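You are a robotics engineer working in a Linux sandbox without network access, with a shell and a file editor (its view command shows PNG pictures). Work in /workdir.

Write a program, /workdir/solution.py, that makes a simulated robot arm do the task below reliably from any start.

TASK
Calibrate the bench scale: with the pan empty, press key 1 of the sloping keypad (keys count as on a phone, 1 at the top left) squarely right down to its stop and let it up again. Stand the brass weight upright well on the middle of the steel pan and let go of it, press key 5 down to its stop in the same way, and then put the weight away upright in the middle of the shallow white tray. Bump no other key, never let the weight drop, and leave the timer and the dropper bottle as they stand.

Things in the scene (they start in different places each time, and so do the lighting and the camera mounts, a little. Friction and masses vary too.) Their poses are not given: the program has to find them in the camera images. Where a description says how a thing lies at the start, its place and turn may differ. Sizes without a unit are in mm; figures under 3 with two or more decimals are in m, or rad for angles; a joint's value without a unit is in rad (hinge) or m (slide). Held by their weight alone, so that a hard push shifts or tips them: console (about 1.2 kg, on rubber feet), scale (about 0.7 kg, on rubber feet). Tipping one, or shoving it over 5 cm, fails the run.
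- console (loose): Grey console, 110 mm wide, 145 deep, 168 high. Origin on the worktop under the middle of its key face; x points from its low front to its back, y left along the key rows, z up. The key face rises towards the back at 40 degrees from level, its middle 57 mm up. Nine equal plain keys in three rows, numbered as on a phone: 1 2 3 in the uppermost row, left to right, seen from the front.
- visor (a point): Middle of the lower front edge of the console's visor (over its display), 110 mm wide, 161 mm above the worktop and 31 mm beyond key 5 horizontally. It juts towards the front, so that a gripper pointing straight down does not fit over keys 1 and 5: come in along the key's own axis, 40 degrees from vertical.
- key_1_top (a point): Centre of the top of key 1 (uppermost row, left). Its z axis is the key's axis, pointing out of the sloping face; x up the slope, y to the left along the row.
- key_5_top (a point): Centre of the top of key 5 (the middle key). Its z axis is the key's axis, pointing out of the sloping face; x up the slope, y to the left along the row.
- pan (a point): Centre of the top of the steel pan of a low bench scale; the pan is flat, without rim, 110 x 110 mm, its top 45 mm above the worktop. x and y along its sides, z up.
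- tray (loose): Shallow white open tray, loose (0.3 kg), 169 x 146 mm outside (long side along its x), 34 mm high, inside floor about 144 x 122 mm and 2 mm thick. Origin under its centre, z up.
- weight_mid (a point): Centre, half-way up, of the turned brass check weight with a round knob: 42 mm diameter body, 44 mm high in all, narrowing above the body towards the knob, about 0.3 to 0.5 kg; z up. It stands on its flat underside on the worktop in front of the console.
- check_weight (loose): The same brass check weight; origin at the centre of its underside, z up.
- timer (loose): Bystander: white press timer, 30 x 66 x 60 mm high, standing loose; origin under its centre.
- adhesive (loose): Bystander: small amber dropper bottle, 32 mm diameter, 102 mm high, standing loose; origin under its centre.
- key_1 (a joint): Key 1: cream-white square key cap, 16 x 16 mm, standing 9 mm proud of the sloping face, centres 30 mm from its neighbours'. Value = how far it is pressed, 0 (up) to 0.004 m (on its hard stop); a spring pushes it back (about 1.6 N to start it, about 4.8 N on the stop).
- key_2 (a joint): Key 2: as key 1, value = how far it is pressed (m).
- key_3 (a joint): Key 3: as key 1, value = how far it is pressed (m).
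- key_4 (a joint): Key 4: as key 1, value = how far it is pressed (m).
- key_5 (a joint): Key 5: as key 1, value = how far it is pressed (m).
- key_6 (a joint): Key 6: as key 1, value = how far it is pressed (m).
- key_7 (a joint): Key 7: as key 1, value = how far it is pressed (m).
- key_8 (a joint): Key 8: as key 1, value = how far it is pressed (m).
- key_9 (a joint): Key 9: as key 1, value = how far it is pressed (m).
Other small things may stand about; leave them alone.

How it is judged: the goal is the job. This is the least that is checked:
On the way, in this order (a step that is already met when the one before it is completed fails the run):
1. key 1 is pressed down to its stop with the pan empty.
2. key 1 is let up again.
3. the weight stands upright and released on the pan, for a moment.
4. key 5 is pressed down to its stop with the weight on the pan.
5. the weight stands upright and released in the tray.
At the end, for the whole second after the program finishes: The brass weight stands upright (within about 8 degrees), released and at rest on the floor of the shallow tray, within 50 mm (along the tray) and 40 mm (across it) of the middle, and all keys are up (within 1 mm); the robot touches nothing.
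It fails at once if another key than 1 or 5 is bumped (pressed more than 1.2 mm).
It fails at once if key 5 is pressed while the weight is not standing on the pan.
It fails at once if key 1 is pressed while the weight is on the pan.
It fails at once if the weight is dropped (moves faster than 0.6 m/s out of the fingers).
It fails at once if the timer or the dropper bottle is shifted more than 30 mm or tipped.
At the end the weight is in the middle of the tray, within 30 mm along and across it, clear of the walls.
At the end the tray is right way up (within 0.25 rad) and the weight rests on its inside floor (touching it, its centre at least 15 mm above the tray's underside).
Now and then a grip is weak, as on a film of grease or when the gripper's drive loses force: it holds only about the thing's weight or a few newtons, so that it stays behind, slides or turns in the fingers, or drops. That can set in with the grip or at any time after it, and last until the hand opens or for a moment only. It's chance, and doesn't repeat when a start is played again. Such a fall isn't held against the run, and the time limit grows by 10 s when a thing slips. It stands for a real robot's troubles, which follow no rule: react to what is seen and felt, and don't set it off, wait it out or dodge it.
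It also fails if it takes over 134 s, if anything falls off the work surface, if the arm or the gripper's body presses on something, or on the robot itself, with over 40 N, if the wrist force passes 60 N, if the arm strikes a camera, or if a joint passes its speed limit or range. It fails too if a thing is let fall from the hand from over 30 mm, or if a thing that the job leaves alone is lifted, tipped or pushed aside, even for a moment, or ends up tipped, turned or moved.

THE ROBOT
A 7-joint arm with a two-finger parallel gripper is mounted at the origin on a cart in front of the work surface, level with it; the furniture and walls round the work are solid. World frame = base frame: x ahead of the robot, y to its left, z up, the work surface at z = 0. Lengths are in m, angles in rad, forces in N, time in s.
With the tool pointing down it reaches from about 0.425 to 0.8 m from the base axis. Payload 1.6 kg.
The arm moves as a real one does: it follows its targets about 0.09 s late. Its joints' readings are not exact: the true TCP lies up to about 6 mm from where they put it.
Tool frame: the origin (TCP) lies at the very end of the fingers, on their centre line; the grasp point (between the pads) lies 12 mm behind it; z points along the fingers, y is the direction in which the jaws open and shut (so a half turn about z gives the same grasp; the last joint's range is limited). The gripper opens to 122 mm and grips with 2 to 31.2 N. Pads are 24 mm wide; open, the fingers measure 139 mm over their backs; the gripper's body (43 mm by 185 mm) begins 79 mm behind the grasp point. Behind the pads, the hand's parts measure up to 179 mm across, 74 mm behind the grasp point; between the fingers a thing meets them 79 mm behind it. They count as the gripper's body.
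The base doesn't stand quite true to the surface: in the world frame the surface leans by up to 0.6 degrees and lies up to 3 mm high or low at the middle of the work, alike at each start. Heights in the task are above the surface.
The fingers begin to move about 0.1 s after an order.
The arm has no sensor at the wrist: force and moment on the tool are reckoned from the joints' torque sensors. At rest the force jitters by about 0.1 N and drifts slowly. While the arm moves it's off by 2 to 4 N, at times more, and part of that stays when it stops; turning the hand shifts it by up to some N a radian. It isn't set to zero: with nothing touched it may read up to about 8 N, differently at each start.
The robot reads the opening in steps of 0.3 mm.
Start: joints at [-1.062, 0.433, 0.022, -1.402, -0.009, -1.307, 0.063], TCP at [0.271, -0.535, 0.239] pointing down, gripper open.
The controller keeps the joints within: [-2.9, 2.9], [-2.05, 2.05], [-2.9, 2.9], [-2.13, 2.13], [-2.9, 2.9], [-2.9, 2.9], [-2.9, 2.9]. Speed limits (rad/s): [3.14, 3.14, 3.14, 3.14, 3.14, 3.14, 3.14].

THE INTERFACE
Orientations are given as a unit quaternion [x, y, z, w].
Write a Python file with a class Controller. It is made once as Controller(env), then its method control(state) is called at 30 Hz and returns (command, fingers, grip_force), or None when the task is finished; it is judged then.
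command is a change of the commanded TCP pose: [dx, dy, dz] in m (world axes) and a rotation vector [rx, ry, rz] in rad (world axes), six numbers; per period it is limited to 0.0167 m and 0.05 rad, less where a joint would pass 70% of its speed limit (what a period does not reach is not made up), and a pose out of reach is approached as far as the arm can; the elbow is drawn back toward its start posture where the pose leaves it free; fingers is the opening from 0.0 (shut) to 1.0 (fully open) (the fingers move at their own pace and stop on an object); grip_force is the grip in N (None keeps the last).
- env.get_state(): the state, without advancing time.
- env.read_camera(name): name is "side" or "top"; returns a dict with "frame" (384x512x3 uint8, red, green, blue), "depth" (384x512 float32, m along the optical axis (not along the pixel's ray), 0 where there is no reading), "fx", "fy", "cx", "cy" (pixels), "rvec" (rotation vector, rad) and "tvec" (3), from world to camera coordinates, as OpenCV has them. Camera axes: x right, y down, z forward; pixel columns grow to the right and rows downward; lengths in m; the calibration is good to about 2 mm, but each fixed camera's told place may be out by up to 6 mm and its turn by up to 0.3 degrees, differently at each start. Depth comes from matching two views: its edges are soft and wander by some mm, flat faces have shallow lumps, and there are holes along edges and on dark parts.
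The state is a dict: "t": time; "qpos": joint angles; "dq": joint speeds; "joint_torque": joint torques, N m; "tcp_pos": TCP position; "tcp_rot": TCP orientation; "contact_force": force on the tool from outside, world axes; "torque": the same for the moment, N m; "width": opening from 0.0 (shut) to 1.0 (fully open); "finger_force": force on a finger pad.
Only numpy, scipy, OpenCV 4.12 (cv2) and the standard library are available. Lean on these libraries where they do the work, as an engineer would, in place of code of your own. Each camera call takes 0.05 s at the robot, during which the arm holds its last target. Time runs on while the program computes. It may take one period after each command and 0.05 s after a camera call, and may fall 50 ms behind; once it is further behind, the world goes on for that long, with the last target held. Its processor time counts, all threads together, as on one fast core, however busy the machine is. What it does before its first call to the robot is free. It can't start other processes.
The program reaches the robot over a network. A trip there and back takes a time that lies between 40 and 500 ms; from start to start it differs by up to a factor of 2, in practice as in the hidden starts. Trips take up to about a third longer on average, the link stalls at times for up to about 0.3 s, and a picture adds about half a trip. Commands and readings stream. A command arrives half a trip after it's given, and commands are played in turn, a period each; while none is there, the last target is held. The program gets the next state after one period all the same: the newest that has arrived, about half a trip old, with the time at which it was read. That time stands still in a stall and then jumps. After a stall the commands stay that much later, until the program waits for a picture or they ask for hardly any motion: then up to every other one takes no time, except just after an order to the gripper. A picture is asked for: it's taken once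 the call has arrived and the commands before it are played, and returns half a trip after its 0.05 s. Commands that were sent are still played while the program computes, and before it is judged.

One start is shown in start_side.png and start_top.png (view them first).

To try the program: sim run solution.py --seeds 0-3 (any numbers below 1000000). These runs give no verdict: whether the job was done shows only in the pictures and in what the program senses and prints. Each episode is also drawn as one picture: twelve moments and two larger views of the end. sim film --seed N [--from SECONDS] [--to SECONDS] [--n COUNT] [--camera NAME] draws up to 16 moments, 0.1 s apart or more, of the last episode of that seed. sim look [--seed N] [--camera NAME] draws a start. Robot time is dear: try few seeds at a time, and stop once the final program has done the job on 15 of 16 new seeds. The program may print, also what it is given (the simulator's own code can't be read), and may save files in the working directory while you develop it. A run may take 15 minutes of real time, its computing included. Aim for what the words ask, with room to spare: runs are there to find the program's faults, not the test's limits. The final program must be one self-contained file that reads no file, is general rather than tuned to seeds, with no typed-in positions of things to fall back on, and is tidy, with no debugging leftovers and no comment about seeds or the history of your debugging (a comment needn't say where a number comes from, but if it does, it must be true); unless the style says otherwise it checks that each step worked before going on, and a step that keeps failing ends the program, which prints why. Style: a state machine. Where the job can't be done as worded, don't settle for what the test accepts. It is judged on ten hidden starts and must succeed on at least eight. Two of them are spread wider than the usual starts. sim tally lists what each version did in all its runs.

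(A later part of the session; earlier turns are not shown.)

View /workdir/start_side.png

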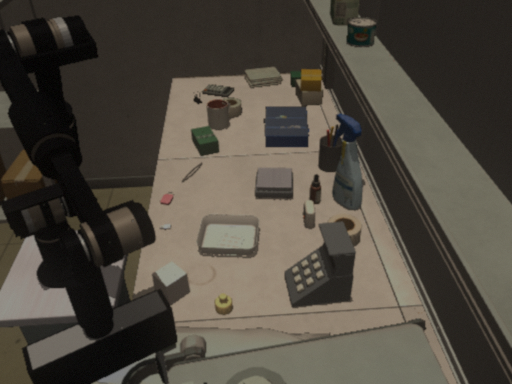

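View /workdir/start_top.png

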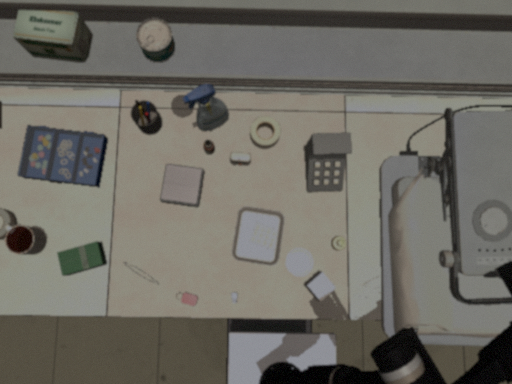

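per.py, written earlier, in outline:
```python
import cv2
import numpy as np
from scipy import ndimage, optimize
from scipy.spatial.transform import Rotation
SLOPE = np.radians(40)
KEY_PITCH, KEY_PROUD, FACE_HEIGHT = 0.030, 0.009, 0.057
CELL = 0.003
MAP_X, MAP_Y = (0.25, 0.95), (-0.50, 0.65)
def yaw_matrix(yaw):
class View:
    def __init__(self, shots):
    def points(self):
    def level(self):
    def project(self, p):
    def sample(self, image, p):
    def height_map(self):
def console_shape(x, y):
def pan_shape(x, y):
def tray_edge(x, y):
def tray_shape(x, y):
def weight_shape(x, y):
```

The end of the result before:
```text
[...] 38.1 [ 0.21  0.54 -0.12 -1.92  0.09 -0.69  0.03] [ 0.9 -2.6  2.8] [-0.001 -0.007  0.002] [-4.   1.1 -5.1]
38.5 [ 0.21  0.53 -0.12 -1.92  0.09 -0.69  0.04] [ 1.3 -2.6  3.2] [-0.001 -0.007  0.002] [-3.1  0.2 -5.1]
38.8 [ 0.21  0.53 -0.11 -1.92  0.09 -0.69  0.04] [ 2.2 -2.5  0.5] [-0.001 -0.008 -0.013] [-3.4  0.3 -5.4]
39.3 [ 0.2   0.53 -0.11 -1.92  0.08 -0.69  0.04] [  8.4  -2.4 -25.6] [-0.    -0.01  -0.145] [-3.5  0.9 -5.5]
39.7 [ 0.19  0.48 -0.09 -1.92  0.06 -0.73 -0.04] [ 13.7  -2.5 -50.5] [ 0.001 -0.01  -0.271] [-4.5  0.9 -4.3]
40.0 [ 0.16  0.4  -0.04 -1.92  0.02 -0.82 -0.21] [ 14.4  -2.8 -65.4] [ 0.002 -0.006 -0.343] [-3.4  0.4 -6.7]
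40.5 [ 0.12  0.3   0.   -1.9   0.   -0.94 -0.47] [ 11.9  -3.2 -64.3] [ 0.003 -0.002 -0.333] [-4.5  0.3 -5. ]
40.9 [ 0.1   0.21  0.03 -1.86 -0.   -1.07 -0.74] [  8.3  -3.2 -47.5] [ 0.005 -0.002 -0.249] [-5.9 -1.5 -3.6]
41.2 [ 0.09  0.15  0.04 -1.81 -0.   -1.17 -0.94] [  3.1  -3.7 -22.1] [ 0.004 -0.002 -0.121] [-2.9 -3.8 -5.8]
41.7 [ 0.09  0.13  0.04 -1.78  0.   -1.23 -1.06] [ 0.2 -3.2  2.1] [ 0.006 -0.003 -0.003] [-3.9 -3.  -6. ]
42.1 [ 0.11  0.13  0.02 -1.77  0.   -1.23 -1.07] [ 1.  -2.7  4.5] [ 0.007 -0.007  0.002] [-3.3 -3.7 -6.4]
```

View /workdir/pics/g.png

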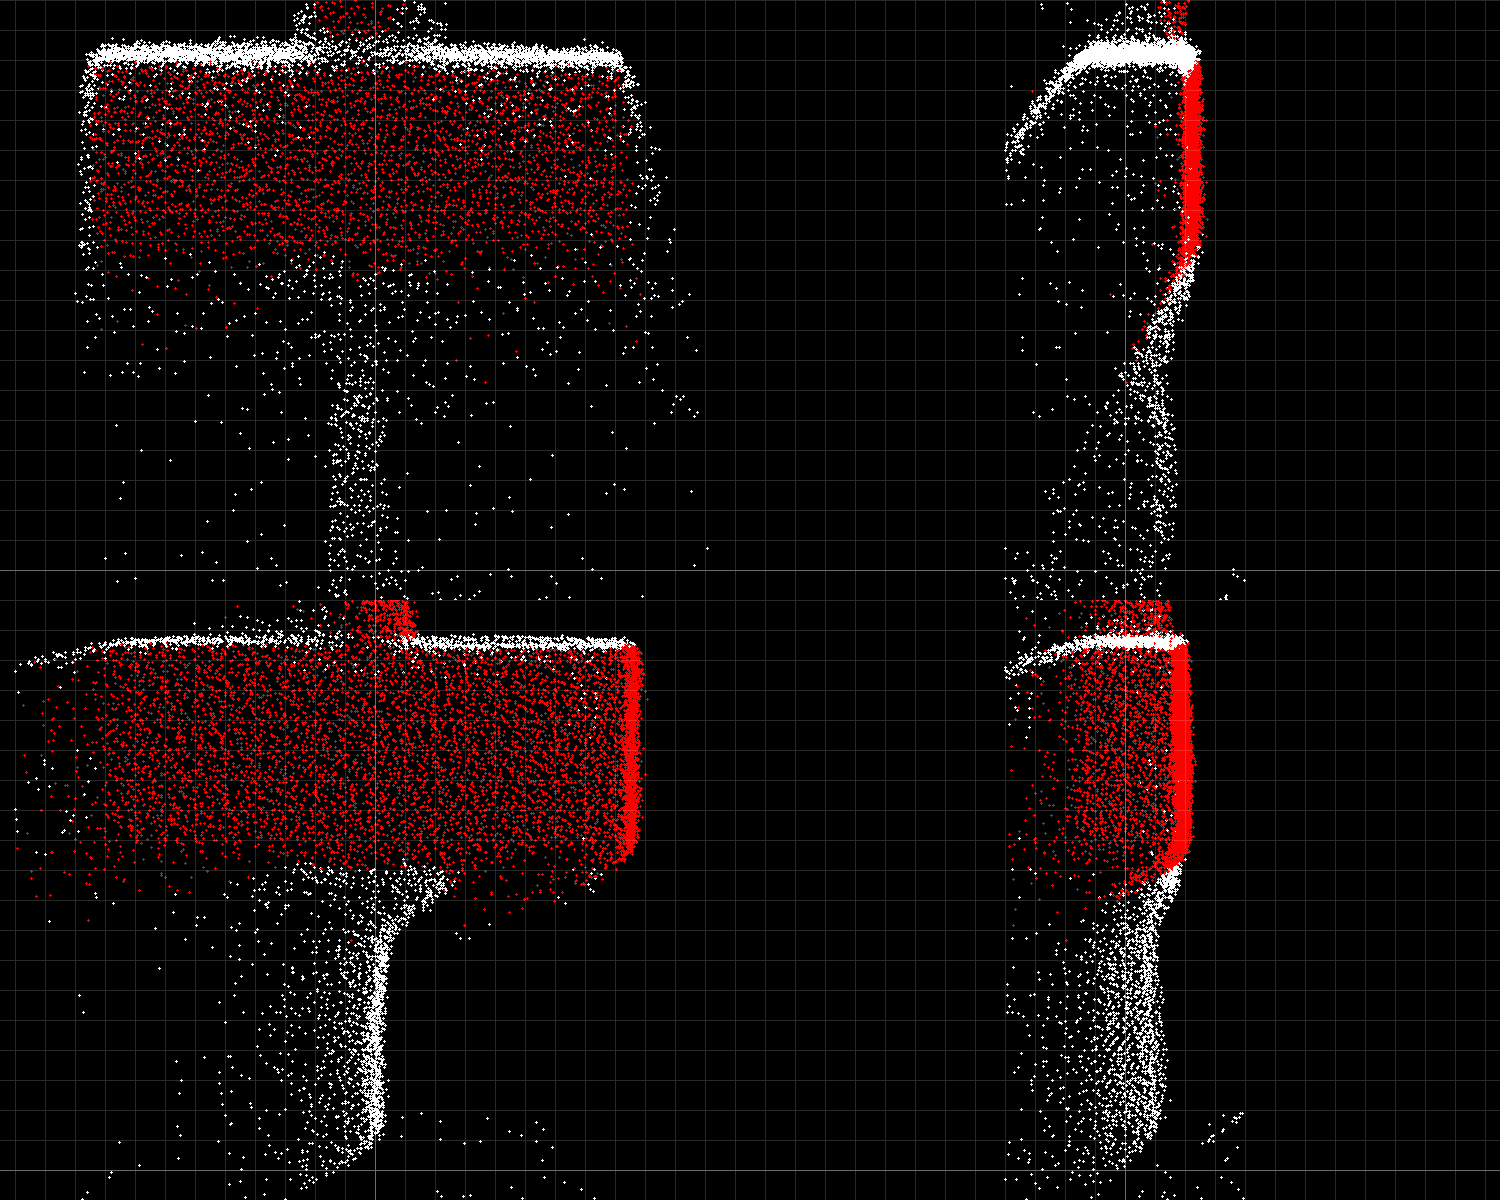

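```bash
cd /workdir; cat > t4.py <<'E'
from per import *
np.set_printoptions(precision=2,suppress=True,linewidth=200)
ax=np.array([[0,0,1],[0,1,0],[0,0,1],[0,-1,0],[0,0,1],[0,-1,0],[0,0,1]])
T=np.array([[0,0,.102],[0,.0324,.102],[0,.0324,.2459],[0,-.0315,.2459],[0,-.0315,.2026],[0,-.0174,.2026],[0,-.0173,.1528],[0,0,.1528]])
def fk(q):
    R=np.eye(3);p=T[0].copy()
    for i in range(7): R=R@cv2.Rodrigues(ax[i]*q[i])[0];p=p+R@T[i+1]
    return p,R@np.diag([-1,-1,1])
lim=np.array([2.9,2.05,2.9,2.12,2.9,2.9,2.9])
for x,y,yaw in[(.586,-.089,-.31),(.592,-.122,0),(.607,-.029,0),(.58,-.03,0),(.56,-.03,0),(.56,-.03,-.3),(.54,-.05,0)]:
  for off in(0,.025):
    Z=yaw_matrix(yaw); n=Z@[-np.sin(SLOPE),0,np.cos(SLOPE)]; u=Z@[np.cos(SLOPE),0,np.sin(SLOPE)]; l=Z[:,1]
    k=np.array([x,y,.057])+(.009+off)*n; Rk=np.c_[u,-l,-n]
    def f(q):
        p,R=fk(q);return np.r_[(p-k)*1000,cv2.Rodrigues(R@Rk.T)[0].ravel()*300,.02*(q-[0,.43,0,-1.4,0,-1.3,0])]
    r=optimize.least_squares(f,[.5,.5,-.5,-2.1,-.3,.1,.7],bounds=(-lim,lim));print(x,y,yaw,off,r.x,r.fun[:6])
E
python3 t4.py
cat >> per.py <<'E'

def key_frame(yaw):
    """Columns: up the slope, left along the row, out of the face."""
    return Rotation.from_euler("ZY", [yaw, -SLOPE]).as_matrix()
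def key_tops(x, y, yaw):
    local = [[(1 - k // 3) * KEY_PITCH, (1 - k % 3) * KEY_PITCH, KEY_PROUD] for k in range(9)]
    return np.array(local) @ key_frame(yaw).T + [x, y, FACE_HEIGHT]
def fit_keys(view, pose, sink=0.002):
    grey = np.log(view.rgb.mean(2) + 10)
    spots = cv2.GaussianBlur(grey, (0, 0), 1.5) - cv2.GaussianBlur(grey, (0, 0), 4)
    def contrast(p):
        return view.sample(spots, key_tops(*p) - sink * key_frame(p[2])[:, 2])
    span = [(pose[0] - .018, pose[0] + .018), (pose[1] - .012, pose[1] + .012), (pose[2] - .12, pose[2] + .12)]
    best = optimize.brute(lambda p: -contrast(p).sum(), span, Ns=9, finish=None)
    best = optimize.minimize(lambda p: -contrast(p).sum(), best, method="Nelder-Mead", options=dict(initial_simplex=best+np.vstack([np.zeros(3),np.diag([.002,.002,.02])]),xatol=1e-4)).x
    return best, contrast(best)
BODY_LO=np.array([-.0215,-.0925,-.168]); BODY_HI=np.array([.0215,.0925,-.091])
def locate_hand(view, pos, R):
    pts = (view.points[view.valid] - pos) @ R
    pts = pts[np.linalg.norm(pts-[0,0,-.13],axis=1)<.14]
    grey = view.rgb.mean(2)
    shift = np.zeros(3)
    for band in (0.02, 0.01, 0.006, 0.006):
        x, y, z = (pts - shift).T
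        front = (abs(y) < 0.07) & (abs(z + 0.132) < 0.02) & (abs(x - BODY_HI[0]) < band)
        back = (abs(abs(y) - 0.06) < 0.02) & (abs(x-.002) < 0.010) & (abs(z - BODY_LO[2]) < band)
        shift[0] += np.median(x[front]) - BODY_HI[0]
        shift[2] += np.median(z[back]) - BODY_LO[2]
        ys = np.arange(-0.14, 0.14, 0.00025)
        line = np.stack(np.broadcast_arrays(BODY_HI[0], ys, np.linspace(-0.135, -0.110, 8)[:, None]), -1)
        profile = view.sample(grey, (line + shift) @ R.T + pos).mean(0)
        eye = (view.eye - pos) @ R - shift
        a, b = (BODY_LO - eye) / (line - eye), (BODY_HI - eye) / (line - eye)
        covered = (np.minimum(a, b).max(-1) <= np.maximum(a, b).min(-1)).mean(0)
        slope = ndimage.gaussian_filter1d(profile, 6, order=1)
        errs=[]
        for side in (-1, 1):
            expected = side * covered[side * ys > 0].sum() * 0.00025
            near = abs(ys - expected) < band
            errs.append(ys[near][np.argmax(side * slope[near])] - expected)
        shift[1] += np.mean(errs)
    return shift, errs, front.sum(), back.sum(), profile[len(ys)//2]
E
cat > t5.py <<'E'
from per import *
import pickle
np.set_printoptions(precision=1,suppress=True,linewidth=200)
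log,sh=pickle.load(open('data/exp0.pkl','rb'))
for cam in('top','side'):
  b=View(sh['bg'][cam])
  if cam=='top': c0=match(b.height_map(),console_shape,np.radians(np.arange(-60,61,6)))
  print(cam,fit_keys(b,c0)[0]*1000)
  for k in ('far','k5','k1','free','open'):
    for shots in (sh[k][cam][:1],sh[k][cam][1:]):
        v=View(shots); v.R,v.eye=b.R,b.eye
        st=sh[k]['st'];R=Rotation.from_quat(st['tcp_rot']).as_matrix(); r=locate_hand(v,st['tcp_pos'],R); print(k,r[0]*1000,R@r[0]*1000,np.array(r[1])*1000,r[2:])
for s in range(16):
    d=pickle.load(open(f'data/s{s}.pkl','rb'))
    v=View(d['top']); H=v.height_map(); c=match(H,console_shape,np.radians(np.arange(-60,61,6)))
    p,con=fit_keys(v,c); K=key_tops(*p); F=key_frame(p[2]); q=(v.points[v.valid]-K[4])@F; q=q[(abs(q[:,:2])<.03).all(1)&(abs(q[:,2])<.02)]
    w=View(d['side']); p2,_=fit_keys(w,p)
    print(s,(p-c[:3])*1000,con*100,q[:,2].mean()*1000,(p2-p)*1000)
E
python3 t5.py
```

```text
0.586 -0.089 -0.31 0 [ 0.15  0.45 -0.21 -2.12  0.89  0.14 -0.62] [ 1.65  0.23  0.95 -0.36  2.52 -0.93]
0.586 -0.089 -0.31 0.025 [ 0.24  0.41 -0.32 -2.12  1.11  0.08 -0.83] [ 1.65  0.29  1.37 -0.26  3.12 -1.  ]
0.592 -0.122 0 0 [-0.41  0.42  0.09 -2.12  1.92 -0.19 -2.2 ] [0. 0. 0. 0. 0. 0.]
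0.592 -0.122 0 0.025 [-0.26  0.38 -0.08 -2.12  1.7  -0.24 -1.95] [-0.  0. -0.  0.  0.  0.]
0.607 -0.029 0 0 [-0.2   0.4   0.21 -2.12  1.01  0.08 -1.06] [ 4.48  0.4   2.82 -1.47  8.05 -1.23]
0.607 -0.029 0 0.025 [ 0.05  0.4  -0.2  -2.12  1.99 -0.16 -2.05] [ 0.  0. -0.  0.  0.  0.]
0.58 -0.03 0 0 [ 0.31  0.51 -0.53 -2.12  2.04 -0.33 -2.02] [ 0.  0. -0.  0.  0.  0.]
0.58 -0.03 0 0.025 [ 0.51  0.55 -0.78 -2.12  1.89 -0.42 -1.81] [ 0.  0. -0.  0.  0.  0.]
0.56 -0.03 0 0 [ 0.7   0.85 -1.13 -2.12  1.99 -0.77 -1.72] [ 0.  0. -0.  0.  0.  0.]
0.56 -0.03 0 0.025 [ 0.78  1.03 -1.37 -2.12  1.94 -1.01 -1.57] [ 3.4  -0.3   1.25  0.23  3.6   0.2 ]
0.56 -0.03 -0.3 0 [ 0.5   0.49 -0.46 -2.12  1.17  0.09 -0.74] [ 4.5   1.4   3.36 -1.36  7.76 -3.01]
0.56 -0.03 -0.3 0.025 [ 0.9   0.76 -1.11 -2.12  1.87 -0.38 -1.28] [ 0. -0. -0.  0.  0.  0.]
0.54 -0.05 0 0 [ 0.71  1.09 -1.37 -2.12  1.98 -1.09 -1.63] [ 7.08 -1.06  2.29  0.85  7.35  0.71]
0.54 -0.05 0 0.025 [ 0.73  1.   -1.37 -2.12  1.89 -1.03 -1.6 ] [10.85 -1.7   4.25  1.35 11.67  1.13]
top [ 625.1 -110.3 -354.8]
far [-0.  -5.3 -4.2] [-0.6  5.9  3.2] [ 1.4 -1.5] (np.int64(449), np.int64(250), np.float32(9.803558))
far [-0.2 -5.2 -3. ] [-0.1  5.6  2.2] [ 1.4 -1.5] (np.int64(424), np.int64(252), np.float32(10.91114))
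k5 [ 1.1 -6.3 -3.4] [1.  6.4 3.2] [ 1.5 -1.5] (np.int64(384), np.int64(212), np.float32(6.7641582))
k5 [ 1.  -5.5 -4. ] [0.2 5.8 3.7] [ 1.5 -1.5] (np.int64(373), np.int64(202), np.float32(8.138749))
k1 [ 1.9 -5.8 -4.5] [0.7 6.  4.7] [ 1.9 -2. ] (np.int64(349), np.int64(208), np.float32(9.190012))
k1 [ 1.9 -6.  -4.3] [0.9 6.1 4.5] [ 1.9 -2. ] (np.int64(346), np.int64(222), np.float32(8.065459))
free [ 2.1 -5.  -4. ] [0.9 5.  4.4] [ 1.8 -1.7] (np.int64(331), np.int64(191), np.float32(10.807051))
free [ 1.5 -4.7 -4.4] [0.1 5.1 4.3] [ 1.8 -1.7] (np.int64(448), np.int64(202), np.float32(9.923191))
open [ 1.6 -4.9 -4.1] [0.4 5.1 4.1] [ 1.8 -1.7] (np.int64(450), np.int64(203), np.float32(10.511245))
open [ 2.  -5.1 -3.8] [1.  5.1 4.1] [ 2. -2.] (np.int64(429), np.int64(196), np.float32(9.170158))
side [ 621.  -106.5 -328.6]
far [-3.2 -6.6 -7.2] [-4.3  8.7  3.4] [ 1.8 -2.2] (np.int64(639), np.int64(59), np.float32(5.4828176))
far [-3.1 -7.  -7.6] [-4.3  9.1  3.8] [ 2.  -2.4] (np.int64(589), np.int64(61), np.float32(5.10973))
k5 [-1.3 -4.5 -7. ] [-3.6  6.2  4.5] [ 1.  -1.1] (np.int64(518), np.int64(86), np.float32(6.0045586))
k5 [-2.  -5.7 -8.1] [-4.3  7.7  4.9] [ 0.8 -1.1] (np.int64(550), np.int64(82), np.float32(5.2343645))
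k1 [ -1.7 -16.   -8.7] [-0.8 17.4  5.4] [ 1.5 -1.6] (np.int64(497), np.int64(91), np.float32(5.9034534))
k1 [ -1.3 -15.   -9.2] [-1.1 16.5  6.2] [ 1.  -1.1] (np.int64(438), np.int64(83), np.float32(6.5304213))
free [-3.4 -6.9 -8.3] [-5.   9.3  4.1] [ 2.  -2.5] (np.int64(506), np.int64(48), np.float32(5.2734704))
free [-3.9 -7.6 -7.4] [-4.5  9.9  3. ] [ 2.3 -2.5] (np.int64(434), np.int64(44), np.float32(5.16348))
open [-4.  -7.5 -6.9] [-4.4  9.7  2.6] [ 2.3 -2.5] (np.int64(462), np.int64(44), np.float32(5.4736147))
open [-3.8 -7.2 -8.7] [-5.4  9.8  4.1] [ 2.  -2.5] (np.int64(434), np.int64(46), np.float32(4.270873))
0 [-5.9 -3.3 61.2] [32.2 33.4 34.6 28.2 28.9 28.9 30.3 29.8 30.5] -4.640567522338673 [-3.5  3.8 22. ]
1 [-5.  -1.7 22. ] [31.9 28.4 25.1 27.2 25.  25.4 28.8 28.6 26.2] -3.8355878089210633 [  5.4 -15.8   5.4]
2 [-4.2  1.6 17.6] [30.7 31.3 33.2 28.4 29.  30.1 30.  30.3 31.7] -5.653075577612386 [ 0.1  5.7 16.5]
3 [ -4.6   3.1 -73.3] [29.1 29.4 29.  23.  25.  22.2 25.6 25.5 24.8] -4.251156035982828 [3.2 4.1 8.9]
4 [-6.2  2.1 -7.4] [35.8 36.7 37.7 29.2 28.1 28.2 30.7 31.  30. ] -4.298060230230605 [ 4.3 -1.6 10.3]
5 [-4.5  1.3 21.8] [32.5 33.3 33.6 27.5 26.8 28.5 29.4 30.1 28.6] -4.317082541197541 [-0.   3.9  4.8]
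6 [-5.  -3.1 48.8] [17.8 19.5 17.4 23.7 24.  23.3 23.8 24.3 23.4] -4.320126591639853 [ 5.9  5.8 -7.2]
7 [-6.1 -3.1 71.6] [43.  43.9 43.4 33.1 33.1 33.3 37.  35.5 34.2] -4.555124895496589 [-5.6  1.9 20.1]
8 [-5.8 -5.1 46.1] [26.5 28.4 27.1 21.8 20.8 20.5 22.9 22.5 20.4] -4.770414180806366 [ 1.8 -4.5  3.2]
9 [-4.1 -2.5 51. ] [23.5 22.7 22.8 31.2 28.3 29.9 28.3 29.2 25.3] -3.9058154707995114 [-10.6   4.7 -22.4]
10 [-7.6  0.4 47.8] [31.8 31.3 32.  27.5 25.3 25.  28.1 28.3 26.4] -4.275030339001935 [-1.8  5.5 -5.1]
11 [ -3.    2.3 -40.2] [36.6 26.4 29.4 31.9 37.  25.  36.4 38.1 41.7] -3.4299833824618 [10.5 -0.1  4.7]
12 [-5.7 -0.7 54.3] [40.3 40.8 38.5 29.9 29.5 30.9 33.7 32.5 32. ] -3.7935414143410324 [-4.7  0.6 24.9]
13 [-3.5  2.2 -3.4] [27.6 28.3 27.5 28.1 28.  27.8 29.  28.9 28. ] -4.077100477364693 [-7.7 -2.9  3.7]
14 [-5.5 -4.2 78.2] [30.3 30.5 29.6 30.5 30.2 28.5 31.9 31.4 30.3] -5.009325846006764 [-1.5 -8.6 -8.7]
15 [ -5.    2.2 -16.7] [31.5 31.5 29.7 24.6 25.1 24.4 26.4 25.7 25.2] -4.545254660730886 [0.1 0.1 0. ]
```

```bash
cd /workdir; cat > solution.py <<'E'
"""Bench scale calibration: key 1, weight on the pan, key 5, weight in the tray.

Things are found in the top camera's depth picture, the keys in its colour picture. The same
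camera measures the hand in front of each key, which cancels the errors of the camera's mount
and of the joint readings. Every contact is made slowly and ended by the felt force.

The controller is a state machine: each state is a generator that yields one arm command per
period and returns the next state.
"""
from collections import Counter, deque, namedtuple

import cv2
import numpy as np
from scipy import ndimage, optimize
from scipy.spatial.transform import Rotation

DT = 1 / 30
UP = np.array([0.0, 0.0, 1.0])

# The things (m, rad).
SLOPE = np.radians(40)
FACE_HEIGHT, CONSOLE_HEIGHT = 0.057, 0.168
KEY_PITCH, KEY_PROUD, KEY_TRAVEL = 0.030, 0.009, 0.004
PAN_HALF, PAN_HEIGHT = 0.055, 0.045
TRAY_HALF, TRAY_CORNER, TRAY_FLOOR = (0.0845, 0.073), 0.025, 0.002
WEIGHT_DIAMETER = 0.042

# The hand; its body is a box in the tool frame.
FULL_OPENING, FINGER_THICKNESS, PAD_HALF = 0.122, 0.0085, 0.012
BODY_LO = np.array([-0.0215, -0.0925, -0.168])
BODY_HI = np.array([0.0215, 0.0925, -0.091])

# The height map of the work surface; what is higher than MAP_TOP is shelf or arm.
MAP_LO, MAP_HI = np.array([0.25, -0.45]), np.array([0.85, 0.65])
MAP_TOP, CELL = 0.22, 0.003
MAP_SHAPE = tuple(np.round((MAP_HI - MAP_LO) / CELL).astype(int))
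MAP_XY = MAP_LO + CELL * np.dstack(np.indices(MAP_SHAPE))

# Motion and touch (m, s, N).
PARK = np.array([0.42, -0.28, 0.31])    # keeps the arm out of the top camera's view
TRAVEL_HEIGHT = 0.22
FAST, CAREFUL, CREEP, TURN_RATE = 0.35, 0.12, 0.005, 0.9
STANDOFF = {1: 0.040, 5: 0.022}         # from the key's top, where the hand is measured
PRESS_FORCE, TOUCH_FORCE, GRIP_FORCE = 8.0, 6.0, 31.0
JAW_GAP, TIP_HEIGHT = 0.072, 0.006      # open jaws, and fingertips above the weight's underside
CARRY_MARGIN = 0.035
CENTRED = 0.012
MAX_TRIES = 4

Spot = namedtuple("Spot", "xy floor")


class Abort(Exception):
    """The job cannot go on."""


# ---------------------------------------------------------------- seeing

class View:
    """Averaged pictures of the top camera, in a frame that has the worktop at z = 0."""

    def __init__(self, shots, like=None):
        camera = shots[0]
        self.focal = np.array([camera["fx"], camera["fy"]])
        self.centre = np.array([camera["cx"], camera["cy"]])
        self.grey = np.mean([s["frame"] for s in shots], axis=(0, 3), dtype=np.float32)
        depths = np.array([s["depth"] for s in shots])
        count = (depths > 0).sum(0)
        v, u = np.nonzero(count)
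        rays = np.c_[(np.c_[u, v] - self.centre) / self.focal, np.ones(len(u))]
        local = rays * (depths.sum(0)[v, u] / count[v, u])[:, None]
        if like is None:
            self.rot = cv2.Rodrigues(np.asarray(camera["rvec"], float))[0]
            self.eye = -self.rot.T @ np.ravel(camera["tvec"])
            self._level(local @ self.rot + self.eye)
        else:
            self.rot, self.eye = like.rot, like.eye
        self.points = local @ self.rot + self.eye

    def _level(self, points):
        middle = np.r_[(MAP_LO + MAP_HI) / 2, 0]
        near = points - middle
        near = near[(abs(near[:, :2]) < 0.4 * (MAP_HI - MAP_LO)).all(1)]
        design = np.c_[near[:, :2], np.ones(len(near))]
        plane = np.zeros(3)
        for band in (0.025, 0.012, 0.007, 0.007):
            on = abs(near[:, 2] - design @ plane) < band
            plane = np.linalg.lstsq(design[on], near[on, 2], rcond=None)[0]
        turn = Rotation.align_vectors([UP], [[-plane[0], -plane[1], 1]])[0].as_matrix()
        self.eye = middle + turn @ (self.eye - middle - plane[2] * UP)
        self.rot = self.rot @ turn.T

    def sample(self, image, points):
        """The image's values where the points appear."""
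        local = (points - self.eye) @ self.rot.T
        uv = local[..., :2] / local[..., 2:] * self.focal + self.centre
        return ndimage.map_coordinates(image, [uv[..., 1], uv[..., 0]], order=1, mode="nearest")

    def height_map(self):
        points = self.points[self.points[:, 2] < MAP_TOP]
        cells = np.round((points[:, :2] - MAP_LO) / CELL).astype(int)
        inside = ((cells >= 0) & (cells < MAP_SHAPE)).all(1)
        heights = np.full(MAP_SHAPE, -np.inf, np.float32)
        np.maximum.at(heights, tuple(cells[inside].T), points[inside, 2])
        nearest = ndimage.distance_transform_edt(
            np.isinf(heights), return_distances=False, return_indices=True)
        return np.maximum(heights[tuple(nearest)], -0.01)


# Each shape gives the heights the camera sees around a thing's origin, and where to compare them.

def console_shape(x, y):
    height = np.where(x < 0.025, FACE_HEIGHT + 0.003 + x * np.tan(SLOPE), CONSOLE_HEIGHT)
    return height * ((abs(y) < 0.055) & (x > -0.05)), (abs(y) < 0.07) & (abs(x) < 0.067)


def pan_shape(x, y):
    r = np.maximum(abs(x), abs(y))
    return PAN_HEIGHT * (r < PAN_HALF + 0.002), r < PAN_HALF + 0.02


def tray_shape(x, y):
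    dx, dy = abs(x) - TRAY_HALF[0] + TRAY_CORNER, abs(y) - TRAY_HALF[1] + TRAY_CORNER
    outside = np.hypot(np.maximum(dx, 0), np.maximum(dy, 0)) - TRAY_CORNER
    return TRAY_FLOOR + 0.024 * np.exp(-0.5 * ((outside + 0.004) / 0.005) ** 2), outside < 0.012


def weight_shape(x, y):
    r = np.hypot(x, y)
    return np.interp(r, [0, 0.007, 0.012, 0.018, 0.026], [0.043, 0.040, 0.032, 0.026, 0]), r < 0.034


def match(heights, shape, yaw_range=0):
    """Where a shape fits the height map best: xy, yaw and the relative squared misfit."""
    half = 36
    gx, gy = np.mgrid[-half:half + 1, -half:half + 1] * CELL
    padded = np.pad(heights, half, mode="edge")
    fits = []
    for yaw in np.radians(np.arange(-yaw_range, yaw_range + 1, 5)):
        c, s = np.cos(yaw), np.sin(yaw)
        model, mask = (np.float32(a) for a in shape(c * gx + s * gy, c * gy - s * gx))
        cost = cv2.matchTemplate(padded, model, cv2.TM_SQDIFF, mask=mask)
        best = np.unravel_index(cost.argmin(), cost.shape)
        fits.append((MAP_XY[best], yaw, cost[best] / (mask * model ** 2).sum()))
    return min(fits, key=lambda fit: fit[2])


def find(name, heights, shape, yaw_range, worst_misfit):
    xy, yaw, misfit = match(heights, shape, yaw_range)
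    if misfit > worst_misfit:
        raise Abort(f"cannot see the {name} (misfit {misfit:.2f})")
    return xy, yaw


def top_centre(view, xy, radius, lowest):
    """Middle of the points near xy that are higher than `lowest`."""
    high = view.points[(view.points[:, 2] > lowest) & (view.points[:, 2] < lowest + 0.03), :2]
    for _ in range(3):
        xy = high[np.linalg.norm(high - xy, axis=1) < radius].mean(0)
    return xy


def key_frame(yaw):
    """Columns: up the slope, left along the rows, out of the face."""
    return Rotation.from_euler("ZY", [yaw, -SLOPE]).as_matrix()


def key_tops(console, proud=KEY_PROUD):
    x, y, yaw = console
    local = [[(1 - k // 3) * KEY_PITCH, (1 - k % 3) * KEY_PITCH, proud] for k in range(9)]
    return np.array(local) @ key_frame(yaw).T + [x, y, FACE_HEIGHT]


def fit_keys(view, guess):
    """The console's (x, y, yaw) that lays the key grid on nine bright spots."""
    bright = np.log(view.grey + 10)
    spots = cv2.GaussianBlur(bright, (0, 0), 1.5) - cv2.GaussianBlur(bright, (0, 0), 4)

    def contrast(console):
        # The caps' sides are bright too, which puts a spot's middle a little below the top.
        return view.sample(spots, key_tops(console, KEY_PROUD - 0.002))

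    def cost(console):
        return -contrast(console).sum()

    span = np.array([0.018, 0.012, 0.15])
    rough = optimize.brute(cost, list(zip(guess - span, guess + span)), Ns=9, finish=None)
    simplex = rough + np.vstack([np.zeros(3), np.diag(span / 8)])
    console = optimize.minimize(cost, rough, method="Nelder-Mead",
                                options={"initial_simplex": simplex}).x
    if contrast(console).min() < 0.03:
        raise Abort("cannot make out all nine keys")
    return console


def locate_hand(view, tcp, rot):
    """How far the hand is seen from `tcp`, or None if it is not clearly seen.

    Depth on the body's front and back faces gives two directions, the ends of its black outline
    the third.
    """
    points = (view.points - tcp) @ rot
    points = points[np.linalg.norm(points - (BODY_LO + BODY_HI) / 2, axis=1) < 0.14]
    step = 0.00025
    along = np.arange(-0.14, 0.14, step)
    lines = np.stack(np.broadcast_arrays(
        BODY_HI[0], along, np.linspace(-0.135, -0.110, 8)[:, None]), -1)
    shift = np.zeros(3)
    for band in (0.02, 0.01, 0.006, 0.006):
        x, y, z = (points - shift).T
        front = (abs(y) < 0.07) & (abs(z + 0.132) < 0.02) & (abs(x - BODY_HI[0]) < band)
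        back = (abs(abs(y) - 0.06) < 0.02) & (abs(x) < 0.012) & (abs(z - BODY_LO[2]) < band)
        if min(front.sum(), back.sum()) < 30:
            return None
        shift += [np.median(x[front]) - BODY_HI[0], 0, np.median(z[back]) - BODY_LO[2]]

        eye = (view.eye - tcp) @ rot - shift
        lo, hi = (BODY_LO - eye) / (lines - eye), (BODY_HI - eye) / (lines - eye)
        covered = (np.minimum(lo, hi).max(-1) <= np.maximum(lo, hi).min(-1)).mean(0)
        profile = view.sample(view.grey, (lines + shift) @ rot.T + tcp).mean(0)
        rise = ndimage.gaussian_filter1d(profile, 6, order=1)
        ends = []
        for side in (-1, 1):
            expected = side * step * covered[side * along > 0].sum()
            near = abs(along - expected) < band
            ends.append(along[near][np.argmax(side * rise[near])] - expected)
        shift[1] += np.mean(ends)
    return rot @ shift if abs(ends[0]) < 0.004 else None


# ---------------------------------------------------------------- planning

def pointing_down(yaw):
    return Rotation.from_euler("ZX", [yaw, np.pi])


def facing_keys(yaw, tilt):
    return Rotation.from_euler("ZYX", [yaw, -tilt, np.pi])


def roomiest_grasp(heights, spot):
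    """The downward hand orientation that keeps fingers and body furthest from other things."""
    offsets = MAP_XY - spot.xy
    distance = np.linalg.norm(offsets, axis=2)
    things = (heights > spot.floor + 0.012) & (distance > 0.034) & (distance < 0.16)
    offsets, above_tips = offsets[things], heights[things] - spot.floor - TIP_HEIGHT
    boxes = [(PAD_HALF, JAW_GAP / 2 + FINGER_THICKNESS, 0), (BODY_HI[0], BODY_HI[1], -BODY_HI[2])]

    def room(yaw):
        c, s = np.cos(yaw), np.sin(yaw)
        x, y = abs(offsets @ [c, s]), abs(offsets @ [-s, c])
        gaps = [np.c_[x - bx, y - by, bottom - above_tips] for bx, by, bottom in boxes]
        return np.linalg.norm(np.maximum(np.vstack(gaps), 0), axis=1).min(initial=0.04)

    radial = np.arctan2(spot.xy[1], spot.xy[0])
    yaw = max(radial + np.radians(np.arange(-90, 91, 10)),
              key=lambda yaw: room(yaw) - 0.008 * abs(yaw - radial))
    if room(yaw) < 0.003:
        raise Abort("no room for the hand around the weight's place")
    return pointing_down(yaw)


def carry_height(heights, start, end):
    """Fingertip height at which the weight and the hand's body clear everything on the way."""
    way = end - start
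    share = np.clip((MAP_XY - start) @ way / max(way @ way, 1e-9), 0, 1)
    distance = np.linalg.norm(MAP_XY - start - share[..., None] * way, axis=2)
    under_weight = heights[distance < 0.04].max() + TIP_HEIGHT
    under_body = heights[distance < 0.11].max() + BODY_HI[2]
    return max(under_weight, under_body) + CARRY_MARGIN


# ---------------------------------------------------------------- moving

class Arm:
    """Arm motions as generators of commands, with positions in the camera's levelled frame."""

    def __init__(self):
        self.state = None
        self.offset = np.zeros(3)       # where the hand is seen, less where it is read
        self.target = self.target_rot = None
        self.gap = FULL_OPENING
        self.forces = deque(maxlen=10)
        self.stale = 0                  # periods since the last new state

    def update(self, state):
        fresh = self.state is None or state["t"] > self.state["t"]
        self.stale = 0 if fresh else self.stale + 1
        self.state = state
        if fresh:
            self.forces.append(np.array(state["contact_force"]))
        if self.target is None:
            self.sync()

    @property
    def pos(self):
        return self.state["tcp_pos"] + self.offset

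    @property
    def rot(self):
        return Rotation.from_quat(self.state["tcp_rot"])

    @property
    def opening(self):
        return self.state["width"] * FULL_OPENING

    def force(self, samples):
        return np.mean(list(self.forces)[-samples:], axis=0)

    def sync(self):
        """At rest and free, the arm's target is where the arm is."""
        self.target, self.target_rot = self.pos, self.rot

    def command(self, pos, rot):
        change = np.r_[pos - self.target, (rot * self.target_rot.inv()).as_rotvec()]
        self.target, self.target_rot = pos, rot
        return change

    def wait(self, seconds):
        for _ in range(round(seconds / DT)):
            yield np.zeros(6)

    def glide(self, *legs, interrupt=lambda: False):
        """Follow legs of (position, orientation or None, speed) with rounded corners.

        Returns False if `interrupt` stopped the motion.
        """
        base = self.target_rot
        poses, times = [np.r_[self.target, 0, 0, 0]], [0.0]
        for pos, rot, speed in legs:
            pose = np.r_[pos, poses[-1][3:] if rot is None else (rot * base.inv()).as_rotvec()]
            distance, angle = np.linalg.norm((pose - poses[-1]).reshape(2, 3), axis=1)
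            times.append(times[-1] + max(distance / speed, angle / TURN_RATE, 1e-3))
            poses.append(pose)
        ticks = np.arange(-7 * DT, times[-1] + 8 * DT, DT)
        path = np.column_stack([np.interp(ticks, times, axis) for axis in np.transpose(poses)])
        for pose in ndimage.gaussian_filter1d(path, 3, axis=0, mode="nearest", radius=7):
            if interrupt():
                return False
            yield self.command(pose[:3], Rotation.from_rotvec(pose[3:]) * base)
        return True

    def come_to_rest(self):
        """Wait until the commands under way have been played and the hand stands still."""
        start = self.state["t"]
        track = deque(maxlen=6)
        while self.state["t"] < start + 2.5:
            yield np.zeros(6)
            if not self.stale:
                track.append(self.pos)
            if self.state["t"] > start + 0.6 and np.ptp(track, axis=0).max() < 0.0005:
                break

    def settle(self, pos, rot, tolerance):
        """Make up what the arm has fallen short of a pose; False if it does not get there."""
        for corrections_left in (2, 1, 0):
            yield from self.come_to_rest()
            self.sync()
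            if np.linalg.norm(self.pos - pos) < tolerance and (self.rot * rot.inv()).magnitude() < 0.03:
                return True
            if corrections_left:
                yield from self.glide((pos, rot, CAREFUL / 2))
        return False

    def push(self, direction, legs, threshold):
        """Advance by legs of (distance, speed) until resisted; returns whether it was."""
        free = self.force(10)
        for distance, speed in legs:
            while distance > 0:
                if (free - self.force(2)) @ direction > threshold:
                    return True
                step = speed * DT if self.stale < 2 else 0
                distance -= step
                yield self.command(self.target + step * direction, self.target_rot)
        return False

    def jaws(self, gap):
        """Order an opening and wait until the fingers have stopped."""
        self.gap = gap
        start, before = self.state["t"], self.opening
        track = deque(maxlen=5)
        while self.state["t"] < start + 2.0:
            yield np.zeros(6)
            if not self.stale:
                track.append(self.opening)
            if len(track) == 5 and abs(track[0] - before) > 0.002 and np.ptp(track) < 0.0005:
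                break


# ---------------------------------------------------------------- the job

class Controller:
    def __init__(self, env):
        cv2.setNumThreads(1)
        self.env = env
        self.arm = Arm()
        self.tries = Counter()
        self.key = 1                # the key of the present half of the job
        self.goal = None            # where the weight is to go next
        self.survey_view = self.heights = self.ground = None
        self.console = self.pan = self.tray = self.weight = None
        self.tilt = SLOPE
        self.machine = self.run()

    def control(self, state):
        self.arm.update(state)
        command = next(self.machine, None)
        if command is None:
            return None
        return command, self.arm.gap / FULL_OPENING, GRIP_FORCE

    def run(self):
        state = self.survey
        try:
            while state is not None:
                step = (state.__name__, self.key)
                self.tries[step] += 1
                if self.tries[step] > MAX_TRIES:
                    raise Abort(f"'{state.__name__}' keeps failing")
                self.say(state.__name__)
                state = yield from state()
            self.say("done")
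        except Abort as reason:
            self.say(f"giving up: {reason}")

    def say(self, text):
        print(f"{self.arm.state['t']:6.1f} s  {text}")

    def look(self, pictures):
        shots = [self.env.read_camera("top") for _ in range(pictures)]
        self.arm.update(self.env.get_state())
        return View(shots, self.survey_view)

    def rise(self):
        """The leg that takes the hand straight up to travelling height."""
        x, y, z = self.arm.target
        return [x, y, max(z, TRAVEL_HEIGHT)], None, FAST * 0.6

    def holding(self):
        return self.arm.opening > 0.006

    # States.

    def survey(self):
        """Find everything while the arm is still out of the way."""
        view = self.survey_view = self.look(3)
        heights = self.heights = view.height_map()
        xy, yaw = find("console", heights, console_shape, 60, 0.25)
        self.console = fit_keys(view, np.r_[xy, yaw])
        xy, _ = find("pan", heights, pan_shape, 45, 0.25)
        self.pan = Spot(top_centre(view, xy, 0.085, PAN_HEIGHT - 0.008), PAN_HEIGHT)
        self.tray = Spot(find("tray", heights, tray_shape, 90, 0.55)[0], TRAY_FLOOR)
        xy, _ = find("weight", heights, weight_shape, 0, 0.25)
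        self.weight = Spot(top_centre(view, xy, 0.03, 0.022), 0.0)
        self.ground = heights * (np.linalg.norm(MAP_XY - xy, axis=2) > 0.034)
        self.arm.gap = 0.0
        yield from self.arm.glide((np.r_[self.arm.target[:2], PARK[2] + 0.02], None, FAST * 0.6))
        return self.reach_key

    def key_pose(self, standoff):
        """The pose on the present key's axis, and that axis."""
        axis = key_frame(self.console[2])[:, 2]
        pos = key_tops(self.console)[self.key - 1] + standoff * axis
        return pos, facing_keys(self.console[2], self.tilt), axis

    def reach_key(self):
        """Bring the shut fingers down in front of the visor, onto the key's axis."""
        arm = self.arm
        arm.gap = 0.0
        pos, rot, _ = self.key_pose(STANDOFF[self.key])
        above = np.r_[pos[:2], TRAVEL_HEIGHT + 0.03]
        legs = [(above, rot, FAST), (pos, None, CAREFUL)]
        if arm.target[1] < PARK[1] - 0.05:
            legs.insert(0, (PARK, pointing_down(np.arctan2(PARK[1], PARK[0])), FAST))
        yield from arm.glide(*legs)
        yield from arm.come_to_rest()
        return self.aim

    def aim(self):
        """Measure the hand with the camera and line it up with the key."""
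        arm = self.arm
        view = self.look(2)
        shift = locate_hand(view, arm.pos, arm.rot.as_matrix())
        if shift is None:
            self.say("the hand is not clearly seen")
            yield from arm.wait(0.2)
            return self.aim
        arm.offset = arm.offset + shift
        arm.sync()
        self.say(f"hand seen {np.round(arm.offset * 1000, 1)} mm from its reading")
        pos, rot, _ = self.key_pose(0.008)
        yield from arm.glide((pos, rot, CAREFUL / 3))
        if (yield from arm.settle(pos, rot, 0.002)):
            return self.press
        self.say("cannot line up with the key")
        return self.aim

    def press(self):
        """Push the key until its stop is felt, and back out the same way."""
        arm = self.arm
        top, _, axis = self.key_pose(0)
        stopped = yield from arm.push(-axis, [((arm.pos - top) @ axis + 0.013, CREEP)], PRESS_FORCE)
        yield from arm.wait(0.2)
        depth = (top - arm.pos) @ axis
        aside = np.linalg.norm(arm.pos + depth * axis - top)
        self.say(f"key {self.key}: {depth * 1000:.1f} mm deep, {aside * 1000:.1f} mm off its axis")
        yield from arm.glide((arm.target + 0.012 * axis, None, CAREFUL / 4),
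                             (self.key_pose(STANDOFF[self.key])[0], None, CAREFUL))
        if not stopped or abs(depth - KEY_TRAVEL) > 0.0035:
            self.say("that was not the key's stop")
            yield from arm.come_to_rest()
            return self.aim
        self.goal = self.pan if self.key == 1 else self.tray
        return self.grasp

    def grasp(self):
        """Come down round the weight's body and grip it."""
        arm, weight = self.arm, self.weight
        rot = roomiest_grasp(self.heights, weight)
        grip = np.r_[weight.xy, weight.floor + TIP_HEIGHT]
        hover = grip + 0.055 * UP
        yield from arm.glide(self.rise())
        arm.gap = JAW_GAP
        yield from arm.glide((np.r_[weight.xy, TRAVEL_HEIGHT], rot, FAST), (hover, None, FAST * 0.6))
        if not (yield from arm.settle(hover, rot, 0.008)):
            raise Abort("cannot reach the weight")
        free = arm.force(10)
        down = yield from arm.glide((grip + 0.035 * UP, rot, CAREFUL / 2), (grip, None, CAREFUL / 2),
                                    interrupt=lambda: (arm.force(2) - free)[2] > 12)
        if down:
            yield from arm.wait(0.2)
            yield from arm.jaws(0.0)
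            if abs(arm.opening - WEIGHT_DIAMETER) < 0.004:
                return self.carry
            yield from arm.jaws(JAW_GAP)
        self.say("missed the weight")
        return self.inspect

    def carry(self):
        """Take the weight, low, to just above its goal."""
        arm, goal = self.arm, self.goal
        start = arm.target[:2]
        height = max(carry_height(self.ground, start, goal.xy), self.weight.floor + 0.04)
        rot = roomiest_grasp(self.ground, goal)
        hover = np.r_[goal.xy, goal.floor + TIP_HEIGHT + 0.03]

        def lost():
            return not self.holding()

        arrived = yield from arm.glide((np.r_[start, height], None, CAREFUL * 0.7), interrupt=lost)
        if arrived:
            arrived = yield from arm.glide((np.r_[goal.xy, height], rot, FAST * 0.6),
                                           (hover, None, CAREFUL / 2), interrupt=lost)
        if arrived:
            yield from arm.come_to_rest()
            arm.sync()
        if lost():
            self.say("the weight slipped out of the fingers")
            return self.inspect
        return self.set_down

    def set_down(self):
        """Lower the weight until it is felt to stand, then let go."""
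        arm, goal = self.arm, self.goal
        yield from arm.glide((np.r_[goal.xy, arm.target[2]], None, CAREFUL / 2))
        drop = arm.target[2] - goal.floor - TIP_HEIGHT
        landed = yield from arm.push(-UP, [(drop - 0.004, 3 * CREEP), (0.018, CREEP)], TOUCH_FORCE)
        if not landed:
            raise Abort("nothing is felt under the weight")
        self.say(f"touched down with the fingertips {(arm.pos[2] - goal.floor) * 1000:.1f} mm up")
        yield arm.command(np.r_[arm.target[:2], arm.pos[2]], arm.target_rot)
        yield from arm.wait(0.2)
        yield from arm.jaws(JAW_GAP)
        if arm.opening < JAW_GAP - 0.01:
            raise Abort("the fingers do not open")
        return self.inspect

    def inspect(self):
        """Get out of the way, see where the weight stands and decide what is next."""
        arm = self.arm
        yield from arm.glide((arm.target + 0.04 * UP, None, CAREFUL), self.rise(),
                             (PARK, pointing_down(np.arctan2(PARK[1], PARK[0])), FAST))
        view = self.look(2)
        self.heights = view.height_map()
        xy, _ = find("weight standing", self.heights - self.ground, weight_shape, 0, 0.25)
        floor = float(np.median(self.ground[np.linalg.norm(MAP_XY - xy, axis=2) < 0.02]))
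        self.weight = Spot(top_centre(view, xy, 0.03, floor + 0.022), floor)
        error = np.linalg.norm(self.weight.xy - self.goal.xy)
        self.say(f"the weight stands {error * 1000:.1f} mm from its goal")
        if error > CENTRED:
            return self.grasp
        if self.goal is self.tray:
            return None
        self.key = 5
        self.console = fit_keys(view, self.console)
        return self.reach_key
E
cat > dev_tail.py <<'E'

import pickle as _pk
_Base=Controller
class _Env:
    def __init__(s,e): s.e=e; s.shots=[]
    def read_camera(s,n):
        r=s.e.read_camera(n); s.shots.append((s.e.get_state(),r)); return r
    def get_state(s): return s.e.get_state()
class Controller(_Base):
    def __init__(s,env):
        s._log=[]; s._said=[]; super().__init__(_Env(env))
    def say(s,t):
        s._said.append((len(s._log),t)); super().say(t)
    def control(s,st):
        r=None
        try:
            r=super().control(st)
            s._log.append(dict(st,p=s.arm.target-s.arm.offset,r=s.arm.target_rot.as_quat(),gap=s.arm.gap,off=s.arm.offset))
            return r
        finally:
            if r is None or (st['t']>131 and len(s._log)%30==0):
                name='/workdir/data/r%.5f.pkl'%abs(s.env.shots[0][1]['tvec'][0]*100)
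                _pk.dump(dict(log=s._log,said=s._said,shots=s.env.shots,console=s.console,pan=tuple(s.pan or ()),tray=tuple(s.tray or ())),open(name,'wb')); print('FILE',name)
E
cat > go.sh <<'E'
cat solution.py dev_tail.py > dev.py
sim run dev.py --seeds $1 | tee -a runs.log | awk '/^seed/{s=$2; sub(":","",s)} /FILE/{system("mv "$2" data/run"s".pkl 2>/dev/null"); next} {print}'
E
cat > t6.py <<'E'
from solution import *
import pickle,time
np.set_printoptions(precision=1,suppress=True,linewidth=200)
for s in range(16):
    d=pickle.load(open(f'data/s{s}.pkl','rb'))
    class E:
        i=0
        def read_camera(s,n): s.i+=1; return d['top'][s.i%2]
        def get_state(s): return d['st']
    c=Controller(E()); t=time.process_time(); c.control(d['st']); t=time.process_time()-t
    H=c.heights
    y=lambda sp,H:np.degrees(roomiest_grasp(H,sp).as_euler('ZYX')[0]).round()
    print(s,round(t,2),c.console*1000,c.weight.xy*1000,(c.weight.xy-match(H,weight_shape)[0])*1000,(c.pan.xy-match(H,pan_shape,45)[0])*1000,y(c.weight,H),y(c.pan,c.ground),y(c.tray,c.ground),round(carry_height(c.ground,c.weight.xy,c.pan.xy),3),round(carry_height(c.ground,c.pan.xy,c.tray.xy),3))
E
python3 t6.py
```

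```text
   0.0 s  survey
0 1.12 [ 625.1 -110.3 -357.9] [ 399.6 -154.4] [-0.4  1.6] [-1.6 -3.3] -21.0 35.0 43.0 0.094 0.094
   0.0 s  survey
1 1.07 [611.  -27.7 126.3] [ 476.1 -202.9] [-1.9  1.1] [-0.7 -2.4] -73.0 39.0 56.0 0.092 0.092
   0.0 s  survey
2 1.12 [ 602.8 -105.5 -298.5] [484.1 -24.2] [-2.9  2.8] [-1.8 -1.2] -3.0 41.0 44.0 0.095 0.095
   0.0 s  survey
3 1.09 [ 587.4 -118.9  -72.3] [ 485.5 -103. ] [-1.5  2. ] [-0.5 -1.7] -2.0 40.0 57.0 0.094 0.094
   0.0 s  survey
4 1.05 [ 636.8  -83.9 -321.6] [536.  -17.5] [-2.   0.5] [-3.1 -2. ] -42.0 31.0 53.0 0.093 0.093
   0.0 s  survey
5 1.08 [ 632.5  -51.7 -188.1] [439.8 -62.8] [-2.2  0.2] [-2.8  0.6] -8.0 16.0 53.0 0.094 0.093
   0.0 s  survey
6 1.08 [ 617.2 -104.2 -165.3] [427.7 -36. ] [-2.3 -0. ] [-2.2 -0.9] -5.0 26.0 67.0 0.095 0.095
   0.0 s  survey
7 1.11 [ 625.   -41.1 -242.5] [ 439.3 -102.2] [0.3 2.8] [ 0.8 -2.1] -13.0 37.0 55.0 0.094 0.094
   0.0 s  survey
8 1.08 [601.2 -34.1  46. ] [ 513.2 -166.1] [-0.8  1.9] [0.1 0.3] -18.0 11.0 52.0 0.093 0.093
   0.0 s  survey
9 1.06 [ 644.9 -106.5   50.6] [440.4  37.2] [-1.6  1.2] [ 0.3 -0.4] 5.0 24.0 62.0 0.093 0.093
   0.0 s  survey
10 1.11 [ 644.4 -115.6 -267.2] [527.2 -30.1] [-1.8 -0.1] [-0.2 -1.7] -3.0 34.0 61.0 0.094 0.094
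   0.0 s  survey
11 1.07 [ 583.   -86.7 -354.2] [ 516.5 -216.7] [-3.5  2.3] [-2.  -0.9] 57.0 22.0 60.0 0.118 0.094
   0.0 s  survey
12 1.11 [ 598.3  -32.7 -260.1] [ 495.7 -177. ] [-0.3  3. ] [-3.9 -2.4] -40.0 26.0 58.0 0.119 0.094
   0.0 s  survey
13 1.13 [ 642.5  -44.8 -212.7] [448.   -3.1] [-0.  -0.1] [-2.9 -2.7] -0.0 35.0 58.0 0.093 0.093
   0.0 s  survey
14 1.12 [634.5 -93.2  77.1] [515.3 -52.3] [-1.7  1.7] [0.2 0. ] -6.0 11.0 57.0 0.095 0.095
   0.0 s  survey
15 1.1 [ 626.2  -47.9 -331. ] [ 380.7 -195.5] [-1.3  2.5] [-1.4  0.6] -67.0 9.0 68.0 0.095 0.095
```

```bash
cd /workdir; sed -i 's/CARRY_MARGIN = 0.035/CARRY_MARGIN = 0.025/' solution.py; bash go.sh 11; bash go.sh 0
```

```text
seed 11: ran (99.34 s, 1.0 s of it while the program computed)
  peaks (forces smoothed over 0.04 s; joint_speed as a share of its limit): {'wrist_N': 14.24, 'joint_speed': 0.67}
  printed:
       0.0 s  survey
       3.1 s  reach_key
       7.6 s  aim
       8.8 s  hand seen [-10.3   4.1   4.9] mm from its reading
      11.0 s  press
      13.1 s  key 1: -1.4 mm deep, 1.3 mm off its axis
      14.3 s  that was not the key's stop
      15.0 s  aim
      16.3 s  hand seen [-10.7   4.    5.1] mm from its reading
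      18.2 s  press
      20.6 s  key 1: 0.2 mm deep, 0.6 mm off its axis
      21.8 s  that was not the key's stop
      22.5 s  aim
      23.6 s  hand seen [-11.3   4.2   5.7] mm from its reading
      25.5 s  press
      28.0 s  key 1: 1.1 mm deep, 0.6 mm off its axis
      29.1 s  grasp
      36.8 s  carry
      43.9 s  set_down
      48.1 s  touched down with the fingertips 4.2 mm up
      49.4 s  inspect
      53.6 s  the weight stands 5.0 mm from its goal
      53.6 s  reach_key
      57.2 s  aim
      58.3 s  hand seen [-10.2   4.3   5.1] mm from its reading
      59.8 s  press
      61.9 s  key 5: -1.3 mm deep, 2.3 mm off its axis
      62.9 s  that was not the key's stop
      63.5 s  aim
      64.7 s  hand seen [-10.2   4.9   5.1] mm from its reading
      66.2 s  press
      68.4 s  key 5: -0.2 mm deep, 0.5 mm off its axis
      69.4 s  that was not the key's stop
      70.1 s  aim
      71.1 s  hand seen [-9.4  4.5  5. ] mm from its reading
      72.6 s  press
      75.2 s  key 5: 2.0 mm deep, 0.7 mm off its axis
      76.2 s  grasp
      83.8 s  carry
      87.7 s  set_down
      91.8 s  touched down with the fingertips 5.4 mm up
      92.9 s  inspect
      97.7 s  the weight stands 2.3 mm from its goal
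      97.7 s  done
seed 11 drawn, picture: /workdir/pics/film_18_11.png
1 run
seed 0: ran (72.3 s, 0.96 s of it while the program computed)
  peaks (forces smoothed over 0.04 s; joint_speed as a share of its limit): {'wrist_N': 19.86, 'joint_speed': 0.54}
  printed:
       0.0 s  survey
       2.8 s  reach_key
       6.8 s  aim
       7.6 s  hand seen [0.7 7.  4. ] mm from its reading
       9.7 s  press
      12.0 s  key 1: 0.0 mm deep, 1.3 mm off its axis
      13.2 s  that was not the key's stop
      13.8 s  aim
      14.7 s  hand seen [0.4 5.5 4.3] mm from its reading
      16.6 s  press
      19.0 s  key 1: 0.7 mm deep, 0.4 mm off its axis
      20.2 s  grasp
      26.7 s  carry
      31.8 s  set_down
      35.6 s  touched down with the fingertips 6.8 mm up
      36.7 s  inspect
      40.9 s  the weight stands 3.7 mm from its goal
      40.9 s  reach_key
      45.1 s  aim
      46.0 s  hand seen [0.9 5.4 3.9] mm from its reading
      47.4 s  press
      49.8 s  key 5: 0.5 mm deep, 0.4 mm off its axis
      50.7 s  grasp
      58.0 s  carry
      62.4 s  set_down
      65.8 s  touched down with the fingertips 7.8 mm up
      66.8 s  inspect
      70.7 s  the weight stands 3.8 mm from its goal
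      70.7 s  done
seed 0 drawn, picture: /workdir/pics/film_19_0.png
1 run
```

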